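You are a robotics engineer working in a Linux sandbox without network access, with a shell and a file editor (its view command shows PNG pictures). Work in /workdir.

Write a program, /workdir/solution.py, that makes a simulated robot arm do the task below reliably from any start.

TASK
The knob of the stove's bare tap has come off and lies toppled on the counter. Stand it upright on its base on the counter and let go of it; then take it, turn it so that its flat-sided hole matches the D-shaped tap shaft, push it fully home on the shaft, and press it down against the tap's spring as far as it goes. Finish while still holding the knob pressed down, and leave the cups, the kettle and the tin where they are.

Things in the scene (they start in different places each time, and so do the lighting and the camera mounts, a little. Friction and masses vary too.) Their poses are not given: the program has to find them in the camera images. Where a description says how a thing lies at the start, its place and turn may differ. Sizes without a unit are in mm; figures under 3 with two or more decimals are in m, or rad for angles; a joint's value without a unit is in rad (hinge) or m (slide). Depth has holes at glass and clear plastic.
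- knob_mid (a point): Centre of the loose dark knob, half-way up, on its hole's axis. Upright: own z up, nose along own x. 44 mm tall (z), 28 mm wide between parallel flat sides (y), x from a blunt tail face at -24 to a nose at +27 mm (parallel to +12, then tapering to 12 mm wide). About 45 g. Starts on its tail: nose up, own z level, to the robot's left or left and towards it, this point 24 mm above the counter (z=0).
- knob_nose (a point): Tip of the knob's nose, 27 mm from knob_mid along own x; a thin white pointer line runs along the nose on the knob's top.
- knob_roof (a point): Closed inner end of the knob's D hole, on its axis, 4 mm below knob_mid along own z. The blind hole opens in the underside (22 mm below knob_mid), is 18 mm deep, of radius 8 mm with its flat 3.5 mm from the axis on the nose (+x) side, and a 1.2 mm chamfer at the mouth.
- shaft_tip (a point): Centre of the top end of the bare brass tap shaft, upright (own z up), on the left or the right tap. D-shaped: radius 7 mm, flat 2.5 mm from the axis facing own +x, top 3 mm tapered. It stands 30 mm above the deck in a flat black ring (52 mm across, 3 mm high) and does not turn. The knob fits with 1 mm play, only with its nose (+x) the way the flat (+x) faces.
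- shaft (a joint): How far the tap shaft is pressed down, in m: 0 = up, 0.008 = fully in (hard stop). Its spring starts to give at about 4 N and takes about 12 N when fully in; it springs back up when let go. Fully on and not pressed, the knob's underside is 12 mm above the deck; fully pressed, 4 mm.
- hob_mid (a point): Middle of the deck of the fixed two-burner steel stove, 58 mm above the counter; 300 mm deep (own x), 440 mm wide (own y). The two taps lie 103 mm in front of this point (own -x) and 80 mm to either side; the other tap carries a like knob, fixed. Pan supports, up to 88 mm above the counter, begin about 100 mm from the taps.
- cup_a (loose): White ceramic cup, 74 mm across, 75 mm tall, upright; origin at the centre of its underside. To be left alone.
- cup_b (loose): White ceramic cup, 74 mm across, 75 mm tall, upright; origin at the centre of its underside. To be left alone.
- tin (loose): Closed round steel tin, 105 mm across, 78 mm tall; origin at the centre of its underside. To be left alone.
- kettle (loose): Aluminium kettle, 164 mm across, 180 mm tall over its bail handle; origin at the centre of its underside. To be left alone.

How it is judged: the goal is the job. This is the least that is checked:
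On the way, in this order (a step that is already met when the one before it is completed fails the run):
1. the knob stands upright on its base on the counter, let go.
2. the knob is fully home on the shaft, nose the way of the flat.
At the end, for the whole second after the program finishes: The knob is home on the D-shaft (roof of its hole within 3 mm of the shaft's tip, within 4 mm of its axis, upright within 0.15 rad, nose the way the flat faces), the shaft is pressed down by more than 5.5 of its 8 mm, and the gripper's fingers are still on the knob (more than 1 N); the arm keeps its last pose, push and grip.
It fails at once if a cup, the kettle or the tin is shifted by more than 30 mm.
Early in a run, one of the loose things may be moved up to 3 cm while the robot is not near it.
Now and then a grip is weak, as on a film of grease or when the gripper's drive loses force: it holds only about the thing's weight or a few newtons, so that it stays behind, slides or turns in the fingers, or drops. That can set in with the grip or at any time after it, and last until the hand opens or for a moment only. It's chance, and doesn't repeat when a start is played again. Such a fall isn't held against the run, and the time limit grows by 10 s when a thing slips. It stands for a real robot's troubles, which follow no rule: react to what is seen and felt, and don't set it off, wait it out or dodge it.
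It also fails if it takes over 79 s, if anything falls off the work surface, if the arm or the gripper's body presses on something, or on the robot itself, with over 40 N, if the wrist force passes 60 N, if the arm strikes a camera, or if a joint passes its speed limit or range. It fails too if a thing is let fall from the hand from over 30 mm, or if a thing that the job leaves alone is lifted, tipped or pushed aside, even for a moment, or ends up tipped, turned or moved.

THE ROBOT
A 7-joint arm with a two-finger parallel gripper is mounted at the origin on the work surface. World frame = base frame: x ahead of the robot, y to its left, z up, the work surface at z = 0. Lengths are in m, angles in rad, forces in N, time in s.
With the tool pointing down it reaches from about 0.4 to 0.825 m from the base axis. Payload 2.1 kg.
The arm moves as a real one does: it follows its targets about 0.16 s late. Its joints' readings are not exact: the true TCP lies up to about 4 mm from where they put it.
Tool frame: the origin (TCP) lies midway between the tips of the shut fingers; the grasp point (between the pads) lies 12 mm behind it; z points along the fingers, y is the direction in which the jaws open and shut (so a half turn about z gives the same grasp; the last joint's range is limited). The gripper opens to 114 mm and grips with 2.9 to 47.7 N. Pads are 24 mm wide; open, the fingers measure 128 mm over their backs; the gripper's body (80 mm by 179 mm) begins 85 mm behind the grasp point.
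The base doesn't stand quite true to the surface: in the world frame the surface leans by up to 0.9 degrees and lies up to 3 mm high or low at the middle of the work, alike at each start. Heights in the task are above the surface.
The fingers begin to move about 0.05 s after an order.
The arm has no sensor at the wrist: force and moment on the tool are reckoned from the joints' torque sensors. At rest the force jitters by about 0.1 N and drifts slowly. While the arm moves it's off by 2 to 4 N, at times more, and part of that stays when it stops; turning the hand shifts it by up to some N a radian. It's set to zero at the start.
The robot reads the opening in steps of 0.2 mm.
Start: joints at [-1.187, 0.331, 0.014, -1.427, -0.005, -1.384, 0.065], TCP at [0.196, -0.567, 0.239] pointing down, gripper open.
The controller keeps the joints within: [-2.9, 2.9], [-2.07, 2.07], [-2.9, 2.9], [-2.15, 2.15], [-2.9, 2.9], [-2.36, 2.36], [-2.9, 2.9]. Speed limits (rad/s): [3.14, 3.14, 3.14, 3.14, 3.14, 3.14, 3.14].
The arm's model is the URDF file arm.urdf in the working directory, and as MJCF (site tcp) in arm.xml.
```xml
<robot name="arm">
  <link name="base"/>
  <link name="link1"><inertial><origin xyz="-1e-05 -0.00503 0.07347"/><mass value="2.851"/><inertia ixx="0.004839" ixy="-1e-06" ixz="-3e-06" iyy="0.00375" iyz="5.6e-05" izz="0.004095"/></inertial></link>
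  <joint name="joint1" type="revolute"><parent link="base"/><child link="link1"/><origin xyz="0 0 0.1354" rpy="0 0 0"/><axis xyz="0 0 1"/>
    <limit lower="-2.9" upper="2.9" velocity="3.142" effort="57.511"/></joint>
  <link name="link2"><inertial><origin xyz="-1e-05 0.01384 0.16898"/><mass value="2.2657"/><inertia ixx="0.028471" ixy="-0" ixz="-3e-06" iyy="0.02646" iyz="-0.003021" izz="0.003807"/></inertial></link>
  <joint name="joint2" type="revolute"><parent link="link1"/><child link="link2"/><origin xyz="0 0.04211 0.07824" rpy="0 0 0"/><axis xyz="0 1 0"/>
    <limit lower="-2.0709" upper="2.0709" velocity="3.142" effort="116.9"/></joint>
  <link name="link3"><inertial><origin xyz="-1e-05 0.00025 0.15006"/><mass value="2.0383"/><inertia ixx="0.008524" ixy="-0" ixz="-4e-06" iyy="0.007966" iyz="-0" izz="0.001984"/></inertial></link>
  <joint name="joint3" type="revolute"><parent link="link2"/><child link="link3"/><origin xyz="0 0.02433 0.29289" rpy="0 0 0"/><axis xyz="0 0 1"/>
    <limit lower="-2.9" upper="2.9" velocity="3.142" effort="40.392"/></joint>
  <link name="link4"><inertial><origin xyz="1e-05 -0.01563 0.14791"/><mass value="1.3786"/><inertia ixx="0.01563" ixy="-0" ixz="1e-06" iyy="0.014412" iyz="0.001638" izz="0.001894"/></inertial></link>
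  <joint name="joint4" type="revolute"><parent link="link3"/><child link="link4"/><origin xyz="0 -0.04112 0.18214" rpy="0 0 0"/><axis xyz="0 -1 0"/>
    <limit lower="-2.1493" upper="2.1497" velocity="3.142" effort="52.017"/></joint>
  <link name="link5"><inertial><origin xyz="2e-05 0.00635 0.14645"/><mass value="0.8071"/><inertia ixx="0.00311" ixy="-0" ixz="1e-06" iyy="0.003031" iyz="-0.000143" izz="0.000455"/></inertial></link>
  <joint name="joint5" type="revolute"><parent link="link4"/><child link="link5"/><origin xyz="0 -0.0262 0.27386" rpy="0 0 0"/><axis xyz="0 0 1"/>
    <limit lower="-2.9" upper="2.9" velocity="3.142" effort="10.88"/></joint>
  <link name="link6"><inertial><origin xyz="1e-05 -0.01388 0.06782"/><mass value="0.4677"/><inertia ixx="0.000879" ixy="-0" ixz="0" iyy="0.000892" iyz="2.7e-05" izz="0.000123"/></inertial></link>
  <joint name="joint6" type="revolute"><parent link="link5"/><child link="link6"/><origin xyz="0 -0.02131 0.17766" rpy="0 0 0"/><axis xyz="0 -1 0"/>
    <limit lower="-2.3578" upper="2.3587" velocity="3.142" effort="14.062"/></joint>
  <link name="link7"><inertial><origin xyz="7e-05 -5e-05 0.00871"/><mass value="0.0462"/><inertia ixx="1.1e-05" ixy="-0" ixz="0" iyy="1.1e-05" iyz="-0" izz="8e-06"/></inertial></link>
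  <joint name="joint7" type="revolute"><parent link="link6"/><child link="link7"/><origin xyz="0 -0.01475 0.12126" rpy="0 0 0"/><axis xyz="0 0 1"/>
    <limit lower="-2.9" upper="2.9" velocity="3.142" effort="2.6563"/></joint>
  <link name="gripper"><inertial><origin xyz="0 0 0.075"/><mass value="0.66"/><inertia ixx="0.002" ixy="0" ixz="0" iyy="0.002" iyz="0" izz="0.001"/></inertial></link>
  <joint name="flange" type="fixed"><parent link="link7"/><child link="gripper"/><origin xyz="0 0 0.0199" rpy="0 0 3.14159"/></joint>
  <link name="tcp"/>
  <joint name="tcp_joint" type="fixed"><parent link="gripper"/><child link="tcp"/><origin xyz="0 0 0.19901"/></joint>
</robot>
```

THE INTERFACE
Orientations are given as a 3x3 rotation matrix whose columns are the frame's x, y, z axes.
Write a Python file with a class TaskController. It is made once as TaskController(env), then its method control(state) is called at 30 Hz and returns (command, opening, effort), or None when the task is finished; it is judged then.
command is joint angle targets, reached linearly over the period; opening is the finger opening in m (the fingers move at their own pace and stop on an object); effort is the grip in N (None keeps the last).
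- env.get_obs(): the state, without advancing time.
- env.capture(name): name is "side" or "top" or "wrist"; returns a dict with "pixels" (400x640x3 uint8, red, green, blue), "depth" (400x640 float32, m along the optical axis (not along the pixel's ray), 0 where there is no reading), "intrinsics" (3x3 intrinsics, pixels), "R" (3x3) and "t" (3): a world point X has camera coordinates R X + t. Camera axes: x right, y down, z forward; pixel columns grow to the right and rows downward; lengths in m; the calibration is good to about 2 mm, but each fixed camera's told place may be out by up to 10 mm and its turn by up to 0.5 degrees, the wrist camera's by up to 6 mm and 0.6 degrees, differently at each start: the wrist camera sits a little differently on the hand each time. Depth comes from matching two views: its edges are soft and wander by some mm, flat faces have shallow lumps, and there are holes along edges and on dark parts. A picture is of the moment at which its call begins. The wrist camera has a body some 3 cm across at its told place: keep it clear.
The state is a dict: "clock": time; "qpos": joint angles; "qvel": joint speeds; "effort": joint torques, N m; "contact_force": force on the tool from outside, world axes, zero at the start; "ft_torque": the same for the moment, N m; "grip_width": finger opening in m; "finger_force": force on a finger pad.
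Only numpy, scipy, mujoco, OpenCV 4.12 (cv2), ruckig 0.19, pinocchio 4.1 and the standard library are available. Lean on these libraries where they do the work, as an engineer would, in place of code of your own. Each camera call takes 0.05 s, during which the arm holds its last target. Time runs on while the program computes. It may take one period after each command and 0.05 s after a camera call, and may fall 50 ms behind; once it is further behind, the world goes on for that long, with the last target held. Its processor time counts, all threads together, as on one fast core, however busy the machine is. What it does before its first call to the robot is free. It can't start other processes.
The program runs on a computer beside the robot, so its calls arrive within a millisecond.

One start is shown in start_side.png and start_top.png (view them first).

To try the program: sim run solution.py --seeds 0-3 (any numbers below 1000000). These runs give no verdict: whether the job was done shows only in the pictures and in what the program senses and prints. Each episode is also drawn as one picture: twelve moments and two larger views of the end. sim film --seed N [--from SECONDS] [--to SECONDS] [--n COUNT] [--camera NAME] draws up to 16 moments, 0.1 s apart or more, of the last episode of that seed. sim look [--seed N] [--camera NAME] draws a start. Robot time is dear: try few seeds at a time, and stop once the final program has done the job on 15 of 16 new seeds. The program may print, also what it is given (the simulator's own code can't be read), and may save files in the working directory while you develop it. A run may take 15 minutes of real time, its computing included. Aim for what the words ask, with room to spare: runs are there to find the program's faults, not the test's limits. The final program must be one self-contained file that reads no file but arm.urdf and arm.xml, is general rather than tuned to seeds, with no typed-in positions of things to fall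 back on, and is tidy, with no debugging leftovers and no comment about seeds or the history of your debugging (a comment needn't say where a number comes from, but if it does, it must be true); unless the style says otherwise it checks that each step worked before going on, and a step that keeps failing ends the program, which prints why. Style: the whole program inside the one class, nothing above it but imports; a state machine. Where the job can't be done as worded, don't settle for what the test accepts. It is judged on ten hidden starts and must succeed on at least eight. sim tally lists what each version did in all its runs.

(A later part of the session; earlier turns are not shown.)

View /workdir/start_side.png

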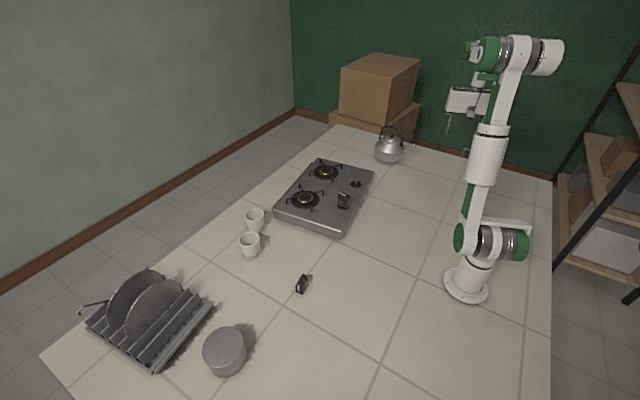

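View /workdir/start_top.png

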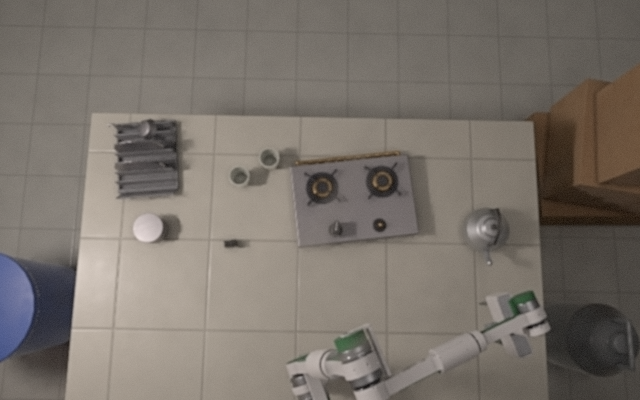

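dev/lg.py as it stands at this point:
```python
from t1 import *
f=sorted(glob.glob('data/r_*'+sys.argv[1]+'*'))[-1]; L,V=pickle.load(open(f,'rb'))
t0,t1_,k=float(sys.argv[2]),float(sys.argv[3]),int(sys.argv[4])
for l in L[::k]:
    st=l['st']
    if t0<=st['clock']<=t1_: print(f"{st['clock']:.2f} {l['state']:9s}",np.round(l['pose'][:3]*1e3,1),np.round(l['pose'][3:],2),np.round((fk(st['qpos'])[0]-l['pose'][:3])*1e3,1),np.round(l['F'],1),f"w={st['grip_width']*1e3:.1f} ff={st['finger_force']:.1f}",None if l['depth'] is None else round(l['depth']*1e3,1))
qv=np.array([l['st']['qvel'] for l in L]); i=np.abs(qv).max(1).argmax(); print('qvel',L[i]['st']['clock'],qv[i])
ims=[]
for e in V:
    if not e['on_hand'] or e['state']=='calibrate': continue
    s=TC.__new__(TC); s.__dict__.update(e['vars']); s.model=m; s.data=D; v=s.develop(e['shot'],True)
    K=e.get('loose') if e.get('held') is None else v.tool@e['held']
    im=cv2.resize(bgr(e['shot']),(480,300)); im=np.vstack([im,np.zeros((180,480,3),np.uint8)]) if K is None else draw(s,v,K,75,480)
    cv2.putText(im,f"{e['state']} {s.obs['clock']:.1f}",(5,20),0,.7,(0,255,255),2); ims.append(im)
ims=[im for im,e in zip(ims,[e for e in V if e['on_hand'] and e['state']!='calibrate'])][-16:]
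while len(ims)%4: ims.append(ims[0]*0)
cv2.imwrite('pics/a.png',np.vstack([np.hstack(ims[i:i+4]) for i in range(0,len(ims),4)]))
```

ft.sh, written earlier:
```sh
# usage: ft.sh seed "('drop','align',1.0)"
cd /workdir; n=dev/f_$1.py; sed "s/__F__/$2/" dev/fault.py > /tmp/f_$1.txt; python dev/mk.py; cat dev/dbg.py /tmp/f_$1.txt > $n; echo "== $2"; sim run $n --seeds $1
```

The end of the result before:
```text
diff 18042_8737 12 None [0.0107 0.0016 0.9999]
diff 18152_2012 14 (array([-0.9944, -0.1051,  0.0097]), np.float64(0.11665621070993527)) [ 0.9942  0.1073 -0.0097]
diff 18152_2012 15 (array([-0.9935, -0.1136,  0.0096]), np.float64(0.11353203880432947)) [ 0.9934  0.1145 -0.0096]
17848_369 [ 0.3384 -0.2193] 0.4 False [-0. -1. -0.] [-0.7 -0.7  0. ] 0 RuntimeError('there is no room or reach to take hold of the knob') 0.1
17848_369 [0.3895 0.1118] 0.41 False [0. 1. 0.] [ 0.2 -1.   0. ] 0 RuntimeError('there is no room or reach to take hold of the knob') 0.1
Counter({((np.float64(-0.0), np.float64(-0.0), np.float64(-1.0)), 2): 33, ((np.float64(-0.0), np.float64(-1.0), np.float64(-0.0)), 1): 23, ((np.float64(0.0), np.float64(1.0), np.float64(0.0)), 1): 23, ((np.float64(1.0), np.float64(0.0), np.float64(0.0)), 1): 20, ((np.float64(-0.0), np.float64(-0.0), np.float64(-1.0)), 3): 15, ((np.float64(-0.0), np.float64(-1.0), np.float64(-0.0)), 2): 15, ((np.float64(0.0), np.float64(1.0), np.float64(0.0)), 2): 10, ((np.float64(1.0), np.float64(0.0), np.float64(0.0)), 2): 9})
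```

```bash
cd /workdir; rm data/r_176[4-7]*; bash dev/ft.sh 7 "('drop','turn_over',1.7)"; bash dev/ft.sh 8 "('drop','align',1.0)"; bash dev/ft.sh 10 "('drop','align',2.4)";  bash dev/ft.sh 11 "('drop','align',2.0)"
```

```text
== ('drop','turn_over',1.7)
seed 7: ran (39.63 s, 0.25 s of it while the program computed)
  peaks (forces smoothed over 0.04 s; joint_speed as a share of its limit): {'wrist_N': 21.28, 'joint_speed': 0.69}
  printed:
     11.9 s  set_down: the knob is not clearly seen in the hand, lowering it by feel
     38.3 s  confirm: knob 3.8 mm above the deck, pushed with 20.3 N
    r_18405_305 survey@0.0 calibrate@0.0 inspect@4.4 turn_over@7.3 [held d=[-0.4 -0.1 -0.1] a=0.009] set_down@11.7 inspect@13.2 turn_over@14.2 [held d=[-0.6  0.1 -1. ] a=0.002] set_down@19.5 [held d=[-0.4 -0.2 -0.1] a=0.000] inspect@21.8 take@23.2 [held d=[-0.3  0.1 -0.1] a=0.002] align@28.6 [shaft d=[-0.   0.4 -0.1] yaw=-0.483/-0.529] [held d=[-0.1 -0.3 -0. ] a=0.002] insert@34.0 press@35.5 confirm@38.1 [held d=[ 0.1  0.3 -0.2] a=0.012] done@38.3
seed 7 drawn, picture: /workdir/pics/film_22_7.png
1 run
== ('drop','align',1.0)
seed 8: ran (61.58 s, 0.48 s of it while the program computed)
  peaks (forces smoothed over 0.04 s; joint_speed as a share of its limit): {'wrist_N': 20.59, 'joint_speed': 0.72}
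  printed:
     26.6 s  dropped: the knob has left the hand
     60.2 s  confirm: knob 3.3 mm above the deck, pushed with 20.1 N
    r_18486_8737 survey@0.0 calibrate@0.0 inspect@4.7 turn_over@6.3 [held d=[0.4 0.2 0.1] a=0.018] set_down@10.1 [held d=[ 0.  -0.1 -0.1] a=0.000] inspect@12.4 turn_over@13.0 [held d=[ 0.3 -0.1 -0.5] a=0.002] set_down@18.2 [held d=[-0.3 -0.  -0.3] a=0.001] inspect@20.5 take@22.1 [held d=[0.3 0.1 0.3] a=0.006] align@25.0 dropped@26.6 inspect@27.4 turn_over@29.6 [held d=[0.  1.2 0.3] a=0.006] set_down@33.9 [held d=[-0.3 -0.3  0.1] a=0.004] inspect@36.5 turn_over@37.3 [held d=[-0.6  2.  -0.4] a=0.005] set_down@42.9 [held d=[-0.4 -0.1  0. ] a=0.007] inspect@45.2 take@46.2 [held d=[0.1 0.  0.2] a=0.008] align@50.4 [shaft d=[0.5 0.  0.1] yaw=-0.846/-0.880] [held d=[ 0.2 -0.3 -0.1] a=0.004] insert@56.1 press@57.6 confirm@60.0 [held d=[ 0.3 -0.4 -0.1] a=0.015] done@60.2
seed 8 drawn, picture: /workdir/pics/film_23_8.png
1 run
== ('drop','align',2.4)
seed 10: ran (60.16 s, 0.47 s of it while the program computed)
  peaks (forces smoothed over 0.04 s; joint_speed as a share of its limit): {'wrist_N': 18.57, 'joint_speed': 0.85}
  printed:
     25.7 s  dropped: the knob has left the hand
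     58.8 s  confirm: knob 3.9 mm above the deck, pushed with 19.3 N
    r_18560_2012 survey@0.0 calibrate@0.0 inspect@4.4 turn_over@7.2 [held d=[ 0.   0.2 -0.7] a=0.006] set_down@12.9 [held d=[-0.6 -0.1 -0.3] a=0.005] inspect@15.3 take@17.2 [held d=[ 0.2  0.1 -0. ] a=0.002] align@22.7 dropped@25.7 inspect@26.5 turn_over@29.8 [held d=[-0.1 -1.3 -0.9] a=0.009] set_down@37.5 [held d=[-0.1 -0.4 -0.1] a=0.008] inspect@39.8 take@40.9 [held d=[ 0.4 -0.3  0.1] a=0.004] align@47.7 [shaft d=[-0.1  0.3 -0.1] yaw=-0.517/-0.524] [held d=[-0.2  0.5 -0. ] a=0.000] insert@54.3 press@55.8 confirm@58.6 [held d=[ 0.2 -0.  -0.1] a=0.008] done@58.8
seed 10 drawn, picture: /workdir/pics/film_24_10.png
1 run
== ('drop','align',2.0)
seed 11: stopped at 89.00 s: out of time (89.0 s, 0.44 s of it while the program computed)
  peaks (forces smoothed over 0.04 s; joint_speed as a share of its limit): {'wrist_N': 19.1, 'joint_speed': 0.62}
  printed:
     20.7 s  dropped: the knob has left the hand
     30.2 s  insert: the knob did not go onto the shaft
     34.6 s  insert: the knob did not go onto the shaft
     49.0 s  insert: the knob did not go onto the shaft
     53.5 s  insert: the knob did not go onto the shaft
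     68.0 s  insert: the knob did not go onto the shaft
     72.4 s  insert: the knob did not go onto the shaft
    r_18666_7645 survey@0.0 calibrate@0.0 inspect@4.6 turn_over@6.2 [held d=[-0.7 -0.2 -0.8] a=0.001] set_down@11.4 [held d=[-0.4  0.  -0. ] a=0.002] inspect@13.7 take@15.0 [held d=[-0.4 -0.2  0.1] a=0.006] align@18.1 dropped@20.7 inspect@21.5 take@22.0 [held d=[ 0.6 -0.1  0.1] a=0.002] align@25.5 [shaft d=[ 0.3 -0.4  0.1] yaw=-1.370/-1.387] [held d=[-0. -0.  0.] a=0.002] insert@29.1 align@30.2 [shaft d=[ 0.  -0.1  0.1] yaw=-1.384/-1.370] [held d=[-0.1 -0.1  2.5] a=0.033] insert@33.5 put_back@34.6 set_down@37.0 [held d=[0.  0.1 0.1] a=0.003] inspect@39.0 take@39.6 [held d=[ 0.5 -0.8  0.2] a=0.002] align@42.7 [shaft d=[-0.1  0.1 -0. ] yaw=-1.391/-1.384] [held d=[-0.1  0.8  0. ] a=0.002] insert@47.8 align@49.0 [shaft d=[ 0.1 -0.1 -0. ] yaw=-1.386/-1.391] [held d=[ 0.  -0.1  0. ] a=0.000] insert@52.3 put_back@53.5 set_down@55.9 [held d=[-0.1  0.   0. ] a=0.002] inspect@57.9 take@58.6 [held d=[ 0.3 -0.2  0.2] a=0.001] align@61.6 [shaft d=[-0.1  0.2 -0.1] yaw=-1.391/-1.386] [held d=[ 0.1  0.1 -0.1] a=0.006] insert@66.8 align@68.0 [shaft d=[ 0.  -0.2  0. ] yaw=-1.393/-1.391] [held d=[-0.1  0.   0. ] a=0.004] insert@71.2 put_back@72.4 set_down@74.8 [held d=[0.1 0.1 0. ] a=0.003]
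     86.9 s  insert: the knob did not go onto the shaft
seed 11 drawn, picture: /workdir/pics/film_25_11.png
1 run
```

```bash
cd /workdir/dev; python lg.py 18666 28.8 30.3 2; cp ../pics/a.png ../pics/b.png; python lg.py 18405 8 12 3;
```

View /workdir/pics/b.png

View /workdir/pics/a.png

View /workdir/pics/film_25_11.png

```text
28.82 align     [485.8 -98.3 108.5] [ 1.77 -0.    0.01] [0.5 0.7 2.4] [-3.4  4.1  6.9] w=27.7 ff=40.0 -6.4
28.89 align     [485.8 -98.3 108.5] [ 1.77 -0.    0.01] [0.5 0.7 2.4] [-3.5  4.1  7. ] w=27.7 ff=40.0 -6.4
28.96 align     [485.8 -98.3 108.5] [ 1.77 -0.    0.01] [0.5 0.7 2.4] [-3.7  3.8  6.8] w=27.7 ff=40.0 -6.4
29.02 align     [485.8 -98.3 108.5] [ 1.77 -0.    0.01] [0.5 0.7 2.4] [-3.3  3.8  7. ] w=27.7 ff=40.0 -6.4
29.09 align     [485.8 -98.3 108.5] [ 1.77 -0.    0.01] [0.5 0.7 2.4] [-3.3  3.9  7. ] w=27.7 ff=40.0 -6.4
29.16 insert    [485.8 -98.3 107.5] [ 1.77 -0.    0.01] [0.5 0.7 3.3] [-0.1 -0.  -0.2] w=27.7 ff=40.0 -6.4
29.23 insert    [485.8 -98.3 106.6] [ 1.77 -0.    0.01] [0.5 0.7 4.2] [0.  0.1 0.2] w=27.7 ff=40.0 -6.4
29.29 insert    [485.8 -98.3 105.7] [ 1.77 -0.    0.01] [0.5 0.7 4.7] [-0.2 -0.1  0.6] w=27.7 ff=40.0 -5.9
29.36 insert    [485.7 -98.3 104.7] [ 1.77 -0.    0.01] [0.5 0.7 5. ] [-0.4 -0.1  1.5] w=27.7 ff=40.0 -5.3
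29.43 insert    [485.7 -98.3 103.8] [ 1.77 -0.    0.01] [0.5 0.7 5.2] [-0.5 -0.3  2.1] w=27.7 ff=40.0 -4.6
29.49 insert    [485.7 -98.3 102.9] [ 1.77 -0.    0.01] [0.5 0.7 5.4] [-1.  -0.4  2.8] w=27.7 ff=40.0 -3.9
29.56 insert    [485.7 -98.3 102. ] [ 1.77 -0.    0.01] [0.5 0.7 5.6] [-0.8 -0.3  3.5] w=27.7 ff=40.0 -3.1
29.62 insert    [485.7 -98.3 101. ] [ 1.77 -0.    0.01] [0.5 0.7 5.8] [-0.8 -0.5  4.2] w=27.7 ff=40.0 -2.4
29.69 insert    [485.7 -98.3 100.1] [ 1.77 -0.    0.01] [0.5 0.7 6. ] [-1.5 -0.6  4.2] w=27.7 ff=40.0 -1.6
29.76 insert    [485.7 -98.3  99.2] [ 1.77 -0.    0.01] [0.7 0.6 6.4] [-1.4  0.2  7.2] w=27.7 ff=40.0 -1.1
29.82 insert    [485.7 -98.3 105.6] [ 1.77 -0.    0.01] [ 0.9  0.6 -0.1] [-2.2  0.7 10.4] w=27.7 ff=40.0 -1.1
29.89 insert    [485.7 -98.3 106.7] [ 1.77 -0.    0.01] [ 0.9  0.6 -1.2] [-3.   1.2 12.7] w=27.7 ff=40.0 -1.0
29.96 insert    [485.7 -98.3 109.4] [ 1.77 -0.    0.01] [ 0.8  0.6 -3.8] [-0.9  0.7  6.8] w=27.7 ff=40.0 -1.1
30.02 insert    [485.7 -98.3 112.8] [ 1.77 -0.    0.01] [ 0.8  0.6 -6.6] [0.9 0.3 3.1] w=27.7 ff=40.0 -1.7
30.09 insert    [485.7 -98.3 115.4] [ 1.77 -0.    0.01] [ 0.8  0.6 -7.3] [ 1.6 -0.1  1. ] w=27.7 ff=40.0 -3.7
30.16 insert    [485.7 -98.3 116.4] [ 1.77 -0.    0.01] [ 0.8  0.6 -6.1] [ 1.6 -0.6 -1.7] w=27.7 ff=40.0 -5.8
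30.23 align     [485.7 -98.3 116.6] [ 1.77 -0.    0.01] [ 0.8  0.6 -4.5] [ 1.5 -0.5 -3.5] w=27.7 ff=40.0 -7.7
30.29 align     [485.7 -98.3 119.8] [ 1.77 -0.    0.01] [ 0.8  0.6 -6.5] [ 1.7 -0.8 -4.6] w=27.7 ff=40.0 -8.9
qvel 3.5333 [-0.0001 -0.0002  0.0007 -0.0006 -0.0011  0.0004 -1.9525]
8.05 turn_over [393.8 218.5  84.4] [ 2.66 -0.31  0.  ] [-9.5 10.3 11.5] [-3.3 -3.5 -0.1] w=64.3 ff=0.0 None
8.15 turn_over [396.1 215.5  81. ] [ 2.71 -0.35  0.  ] [-5.6  7.1  8. ] [-3.1 -3.4 -0.2] w=64.1 ff=0.0 None
8.25 turn_over [396.7 214.7  80. ] [ 2.73 -0.36  0.  ] [-0.6 -1.   3.2] [-2.5 -4.2 -0.9] w=64.1 ff=0.0 None
8.35 turn_over [396.7 214.7  80. ] [ 2.73 -0.36  0.  ] [ 1.6 -4.5  0.1] [-0.7 -4.   0.4] w=64.1 ff=0.0 None
8.45 turn_over [396.7 214.7  80. ] [ 2.73 -0.36  0.  ] [ 0.9 -2.8 -0.5] [-1.8 -4.5 -0.3] w=64.1 ff=0.0 None
8.55 turn_over [396.7 214.7  78.6] [ 2.73 -0.36  0.  ] [-0.6  1.3  1.4] [-1.8 -4.6  1.1] w=64.1 ff=0.0 None
8.65 turn_over [396.7 214.7  73.7] [ 2.73 -0.36  0.  ] [ 0.2 -0.7  5.7] [-2.6 -3.9 -0.3] w=64.1 ff=0.0 None
8.75 turn_over [396.7 214.7  65.1] [ 2.73 -0.36  0.  ] [ 0.8 -0.7 12.3] [-2.2 -4.2  0. ] w=64.1 ff=0.0 None
8.85 turn_over [396.7 214.7  53.9] [ 2.73 -0.36  0.  ] [ 2.5  0.5 18.6] [-1.7 -3.2 -0.1] w=64.1 ff=0.0 None
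8.95 turn_over [396.7 214.7  41.9] [ 2.73 -0.36  0.  ] [ 2.   0.4 21.3] [-2.  -3.6  0.9] w=64.1 ff=0.0 None
9.05 turn_over [396.7 214.7  31.4] [ 2.73 -0.36  0.  ] [ 1.2  0.1 20.3] [-1.8 -3.2 -0.5] w=64.1 ff=0.0 None
9.15 turn_over [396.7 214.7  24. ] [ 2.73 -0.36  0.  ] [ 0.6  0.  16.2] [-2.7 -3.1  0.3] w=64.1 ff=0.0 None
9.25 turn_over [396.7 214.7  20.6] [ 2.73 -0.36  0.  ] [ 0.2 -0.1 10.1] [-2.8 -3.5 -0.3] w=64.1 ff=0.0 None
9.35 turn_over [396.7 214.7  20. ] [ 2.73 -0.36  0.  ] [ 0.  -0.1  4.3] [-2.5 -3.8 -0.2] w=64.1 ff=0.0 None
9.45 turn_over [396.7 214.7  20. ] [ 2.73 -0.36  0.  ] [ 0.  -0.1  1.3] [-3.  -3.5  0.7] w=64.1 ff=0.0 None
9.55 turn_over [396.7 214.7  20. ] [ 2.73 -0.36  0.  ] [ 0.1 -0.   0.4] [-2.9 -3.1  1. ] w=64.1 ff=0.0 None
9.65 turn_over [396.7 214.7  20. ] [ 2.73 -0.36  0.  ] [0.2 0.  0.2] [-3.  -3.1  1.2] w=57.6 ff=0.0 None
9.75 turn_over [396.7 214.7  20. ] [ 2.73 -0.36  0.  ] [ 0.1 -0.   0.1] [-2.9 -2.9  1.3] w=45.0 ff=0.0 None
9.85 turn_over [396.7 214.7  20. ] [ 2.73 -0.36  0.  ] [ 0.1 -0.   0.1] [-2.8 -3.3  1.1] w=31.7 ff=0.0 None
9.95 turn_over [396.7 214.7  20. ] [ 2.73 -0.36  0.  ] [0.1 0.  0.1] [-2.8 -3.2  1.5] w=27.7 ff=40.0 None
10.05 turn_over [396.7 214.7  21.6] [ 2.73 -0.36  0.  ] [ 0.1  0.  -1.6] [-2.4 -3.2  1.3] w=27.7 ff=40.0 85.8
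10.15 turn_over [396.7 214.7  28. ] [ 2.73 -0.36  0.  ] [ 0.1  0.  -7.9] [-2.7 -3.2  0.9] w=27.7 ff=40.0 85.8
10.25 turn_over [396.7 214.7  34.3] [ 2.73 -0.36  0.  ] [ -1.8  -0.5 -12.8] [-2.4 -3.  -1.1] w=27.7 ff=40.0 84.4
10.35 turn_over [396.7 214.7  36. ] [ 2.73 -0.36  0.  ] [-2.9 -1.1 -9.3] [-1.9 -3.8 -1.5] w=27.7 ff=40.0 79.2
10.45 turn_over [396.7 214.7  36. ] [ 2.73 -0.36  0.  ] [-1.6 -0.6 -3.9] [-2.5 -2.3 -0.6] w=27.7 ff=40.0 73.9
10.55 turn_over [396.7 214.7  36.2] [ 2.73 -0.36  0.  ] [-0.9 -0.4 -1.8] [-2.4 -3.  -1.2] w=27.7 ff=40.0 71.5
10.70 turn_over [396.7 214.7  42.2] [ 2.73 -0.36  0.  ] [-0.5 -0.2 -6.7] [-1.9 -3.4 -1.3] w=27.7 ff=40.0 70.4
10.80 turn_over [396.9 214.7  47.5] [ 2.72 -0.36  0.  ] [-0.8 -0.3 -9.6] [-2.7 -3.5 -1. ] w=27.7 ff=40.0 68.0
10.90 turn_over [399.9 215.   47.7] [ 2.69 -0.36  0.  ] [-3.2 -0.3 -4.3] [-1.4 -3.2 -0.1] w=27.7 ff=40.0 62.4
11.00 turn_over [408.2 215.7  48.2] [ 2.6  -0.36  0.  ] [-10.2  -0.6  -1.6] [-1.6 -2.2 -1.5] w=27.7 ff=40.0 59.3
11.10 turn_over [421.3 216.8  48.8] [ 2.46 -0.36  0.01] [-19.5  -1.1  -1.1] [-3.2 -3.7 -1. ] w=27.7 ff=40.0 58.2
11.20 turn_over [436.8 218.2  49.6] [ 2.29 -0.35  0.01] [-25.9  -1.7  -1.4] [-3.6 -3.4 -0.2] w=27.7 ff=40.0 57.6
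11.30 turn_over [451.4 219.5  50.4] [ 2.12 -0.35  0.01] [-27.5  -1.9  -1.6] [-3.3 -2.9 -0.1] w=27.7 ff=40.0 56.9
11.40 turn_over [462.2 220.4  51. ] [ 2.01 -0.35  0.01] [-22.7  -1.8  -1. ] [-3.2 -3.7 -0.7] w=27.7 ff=40.0 55.7
11.50 turn_over [467.5 220.9  51.2] [ 1.95 -0.35  0.01] [-12.3  -2.5   0.4] [-2.4 -3.8 -0.9] w=27.7 ff=40.0 53.8
11.60 turn_over [468.5 221.   51.3] [ 1.94 -0.35  0.01] [-3.9 -1.3  1.3] [-3.6 -4.  -0.1] w=27.7 ff=40.0 52.8
11.70 set_down  [468.5 221.   51.3] [ 1.94 -0.35  0.01] [ 0.5 -0.4  1.7] [-4.1 -3.1 -0.2] w=27.7 ff=40.0 52.4
11.80 set_down  [468.5 221.   51.3] [ 1.94 -0.35  0.01] [ 1.6 -0.4  1.4] [-4.2 -3.1  0.1] w=30.5 ff=0.0 52.7
11.90 set_down  [468.5 221.   51.3] [ 1.94 -0.35  0.01] [ 1.3 -0.2  1. ] [-4.4 -2.4 -0.4] w=33.6 ff=0.0 53.2
qvel 22.5917 [ 0.8744 -0.021   0.023   0.2075 -1.5835 -0.1918  2.1767]
```

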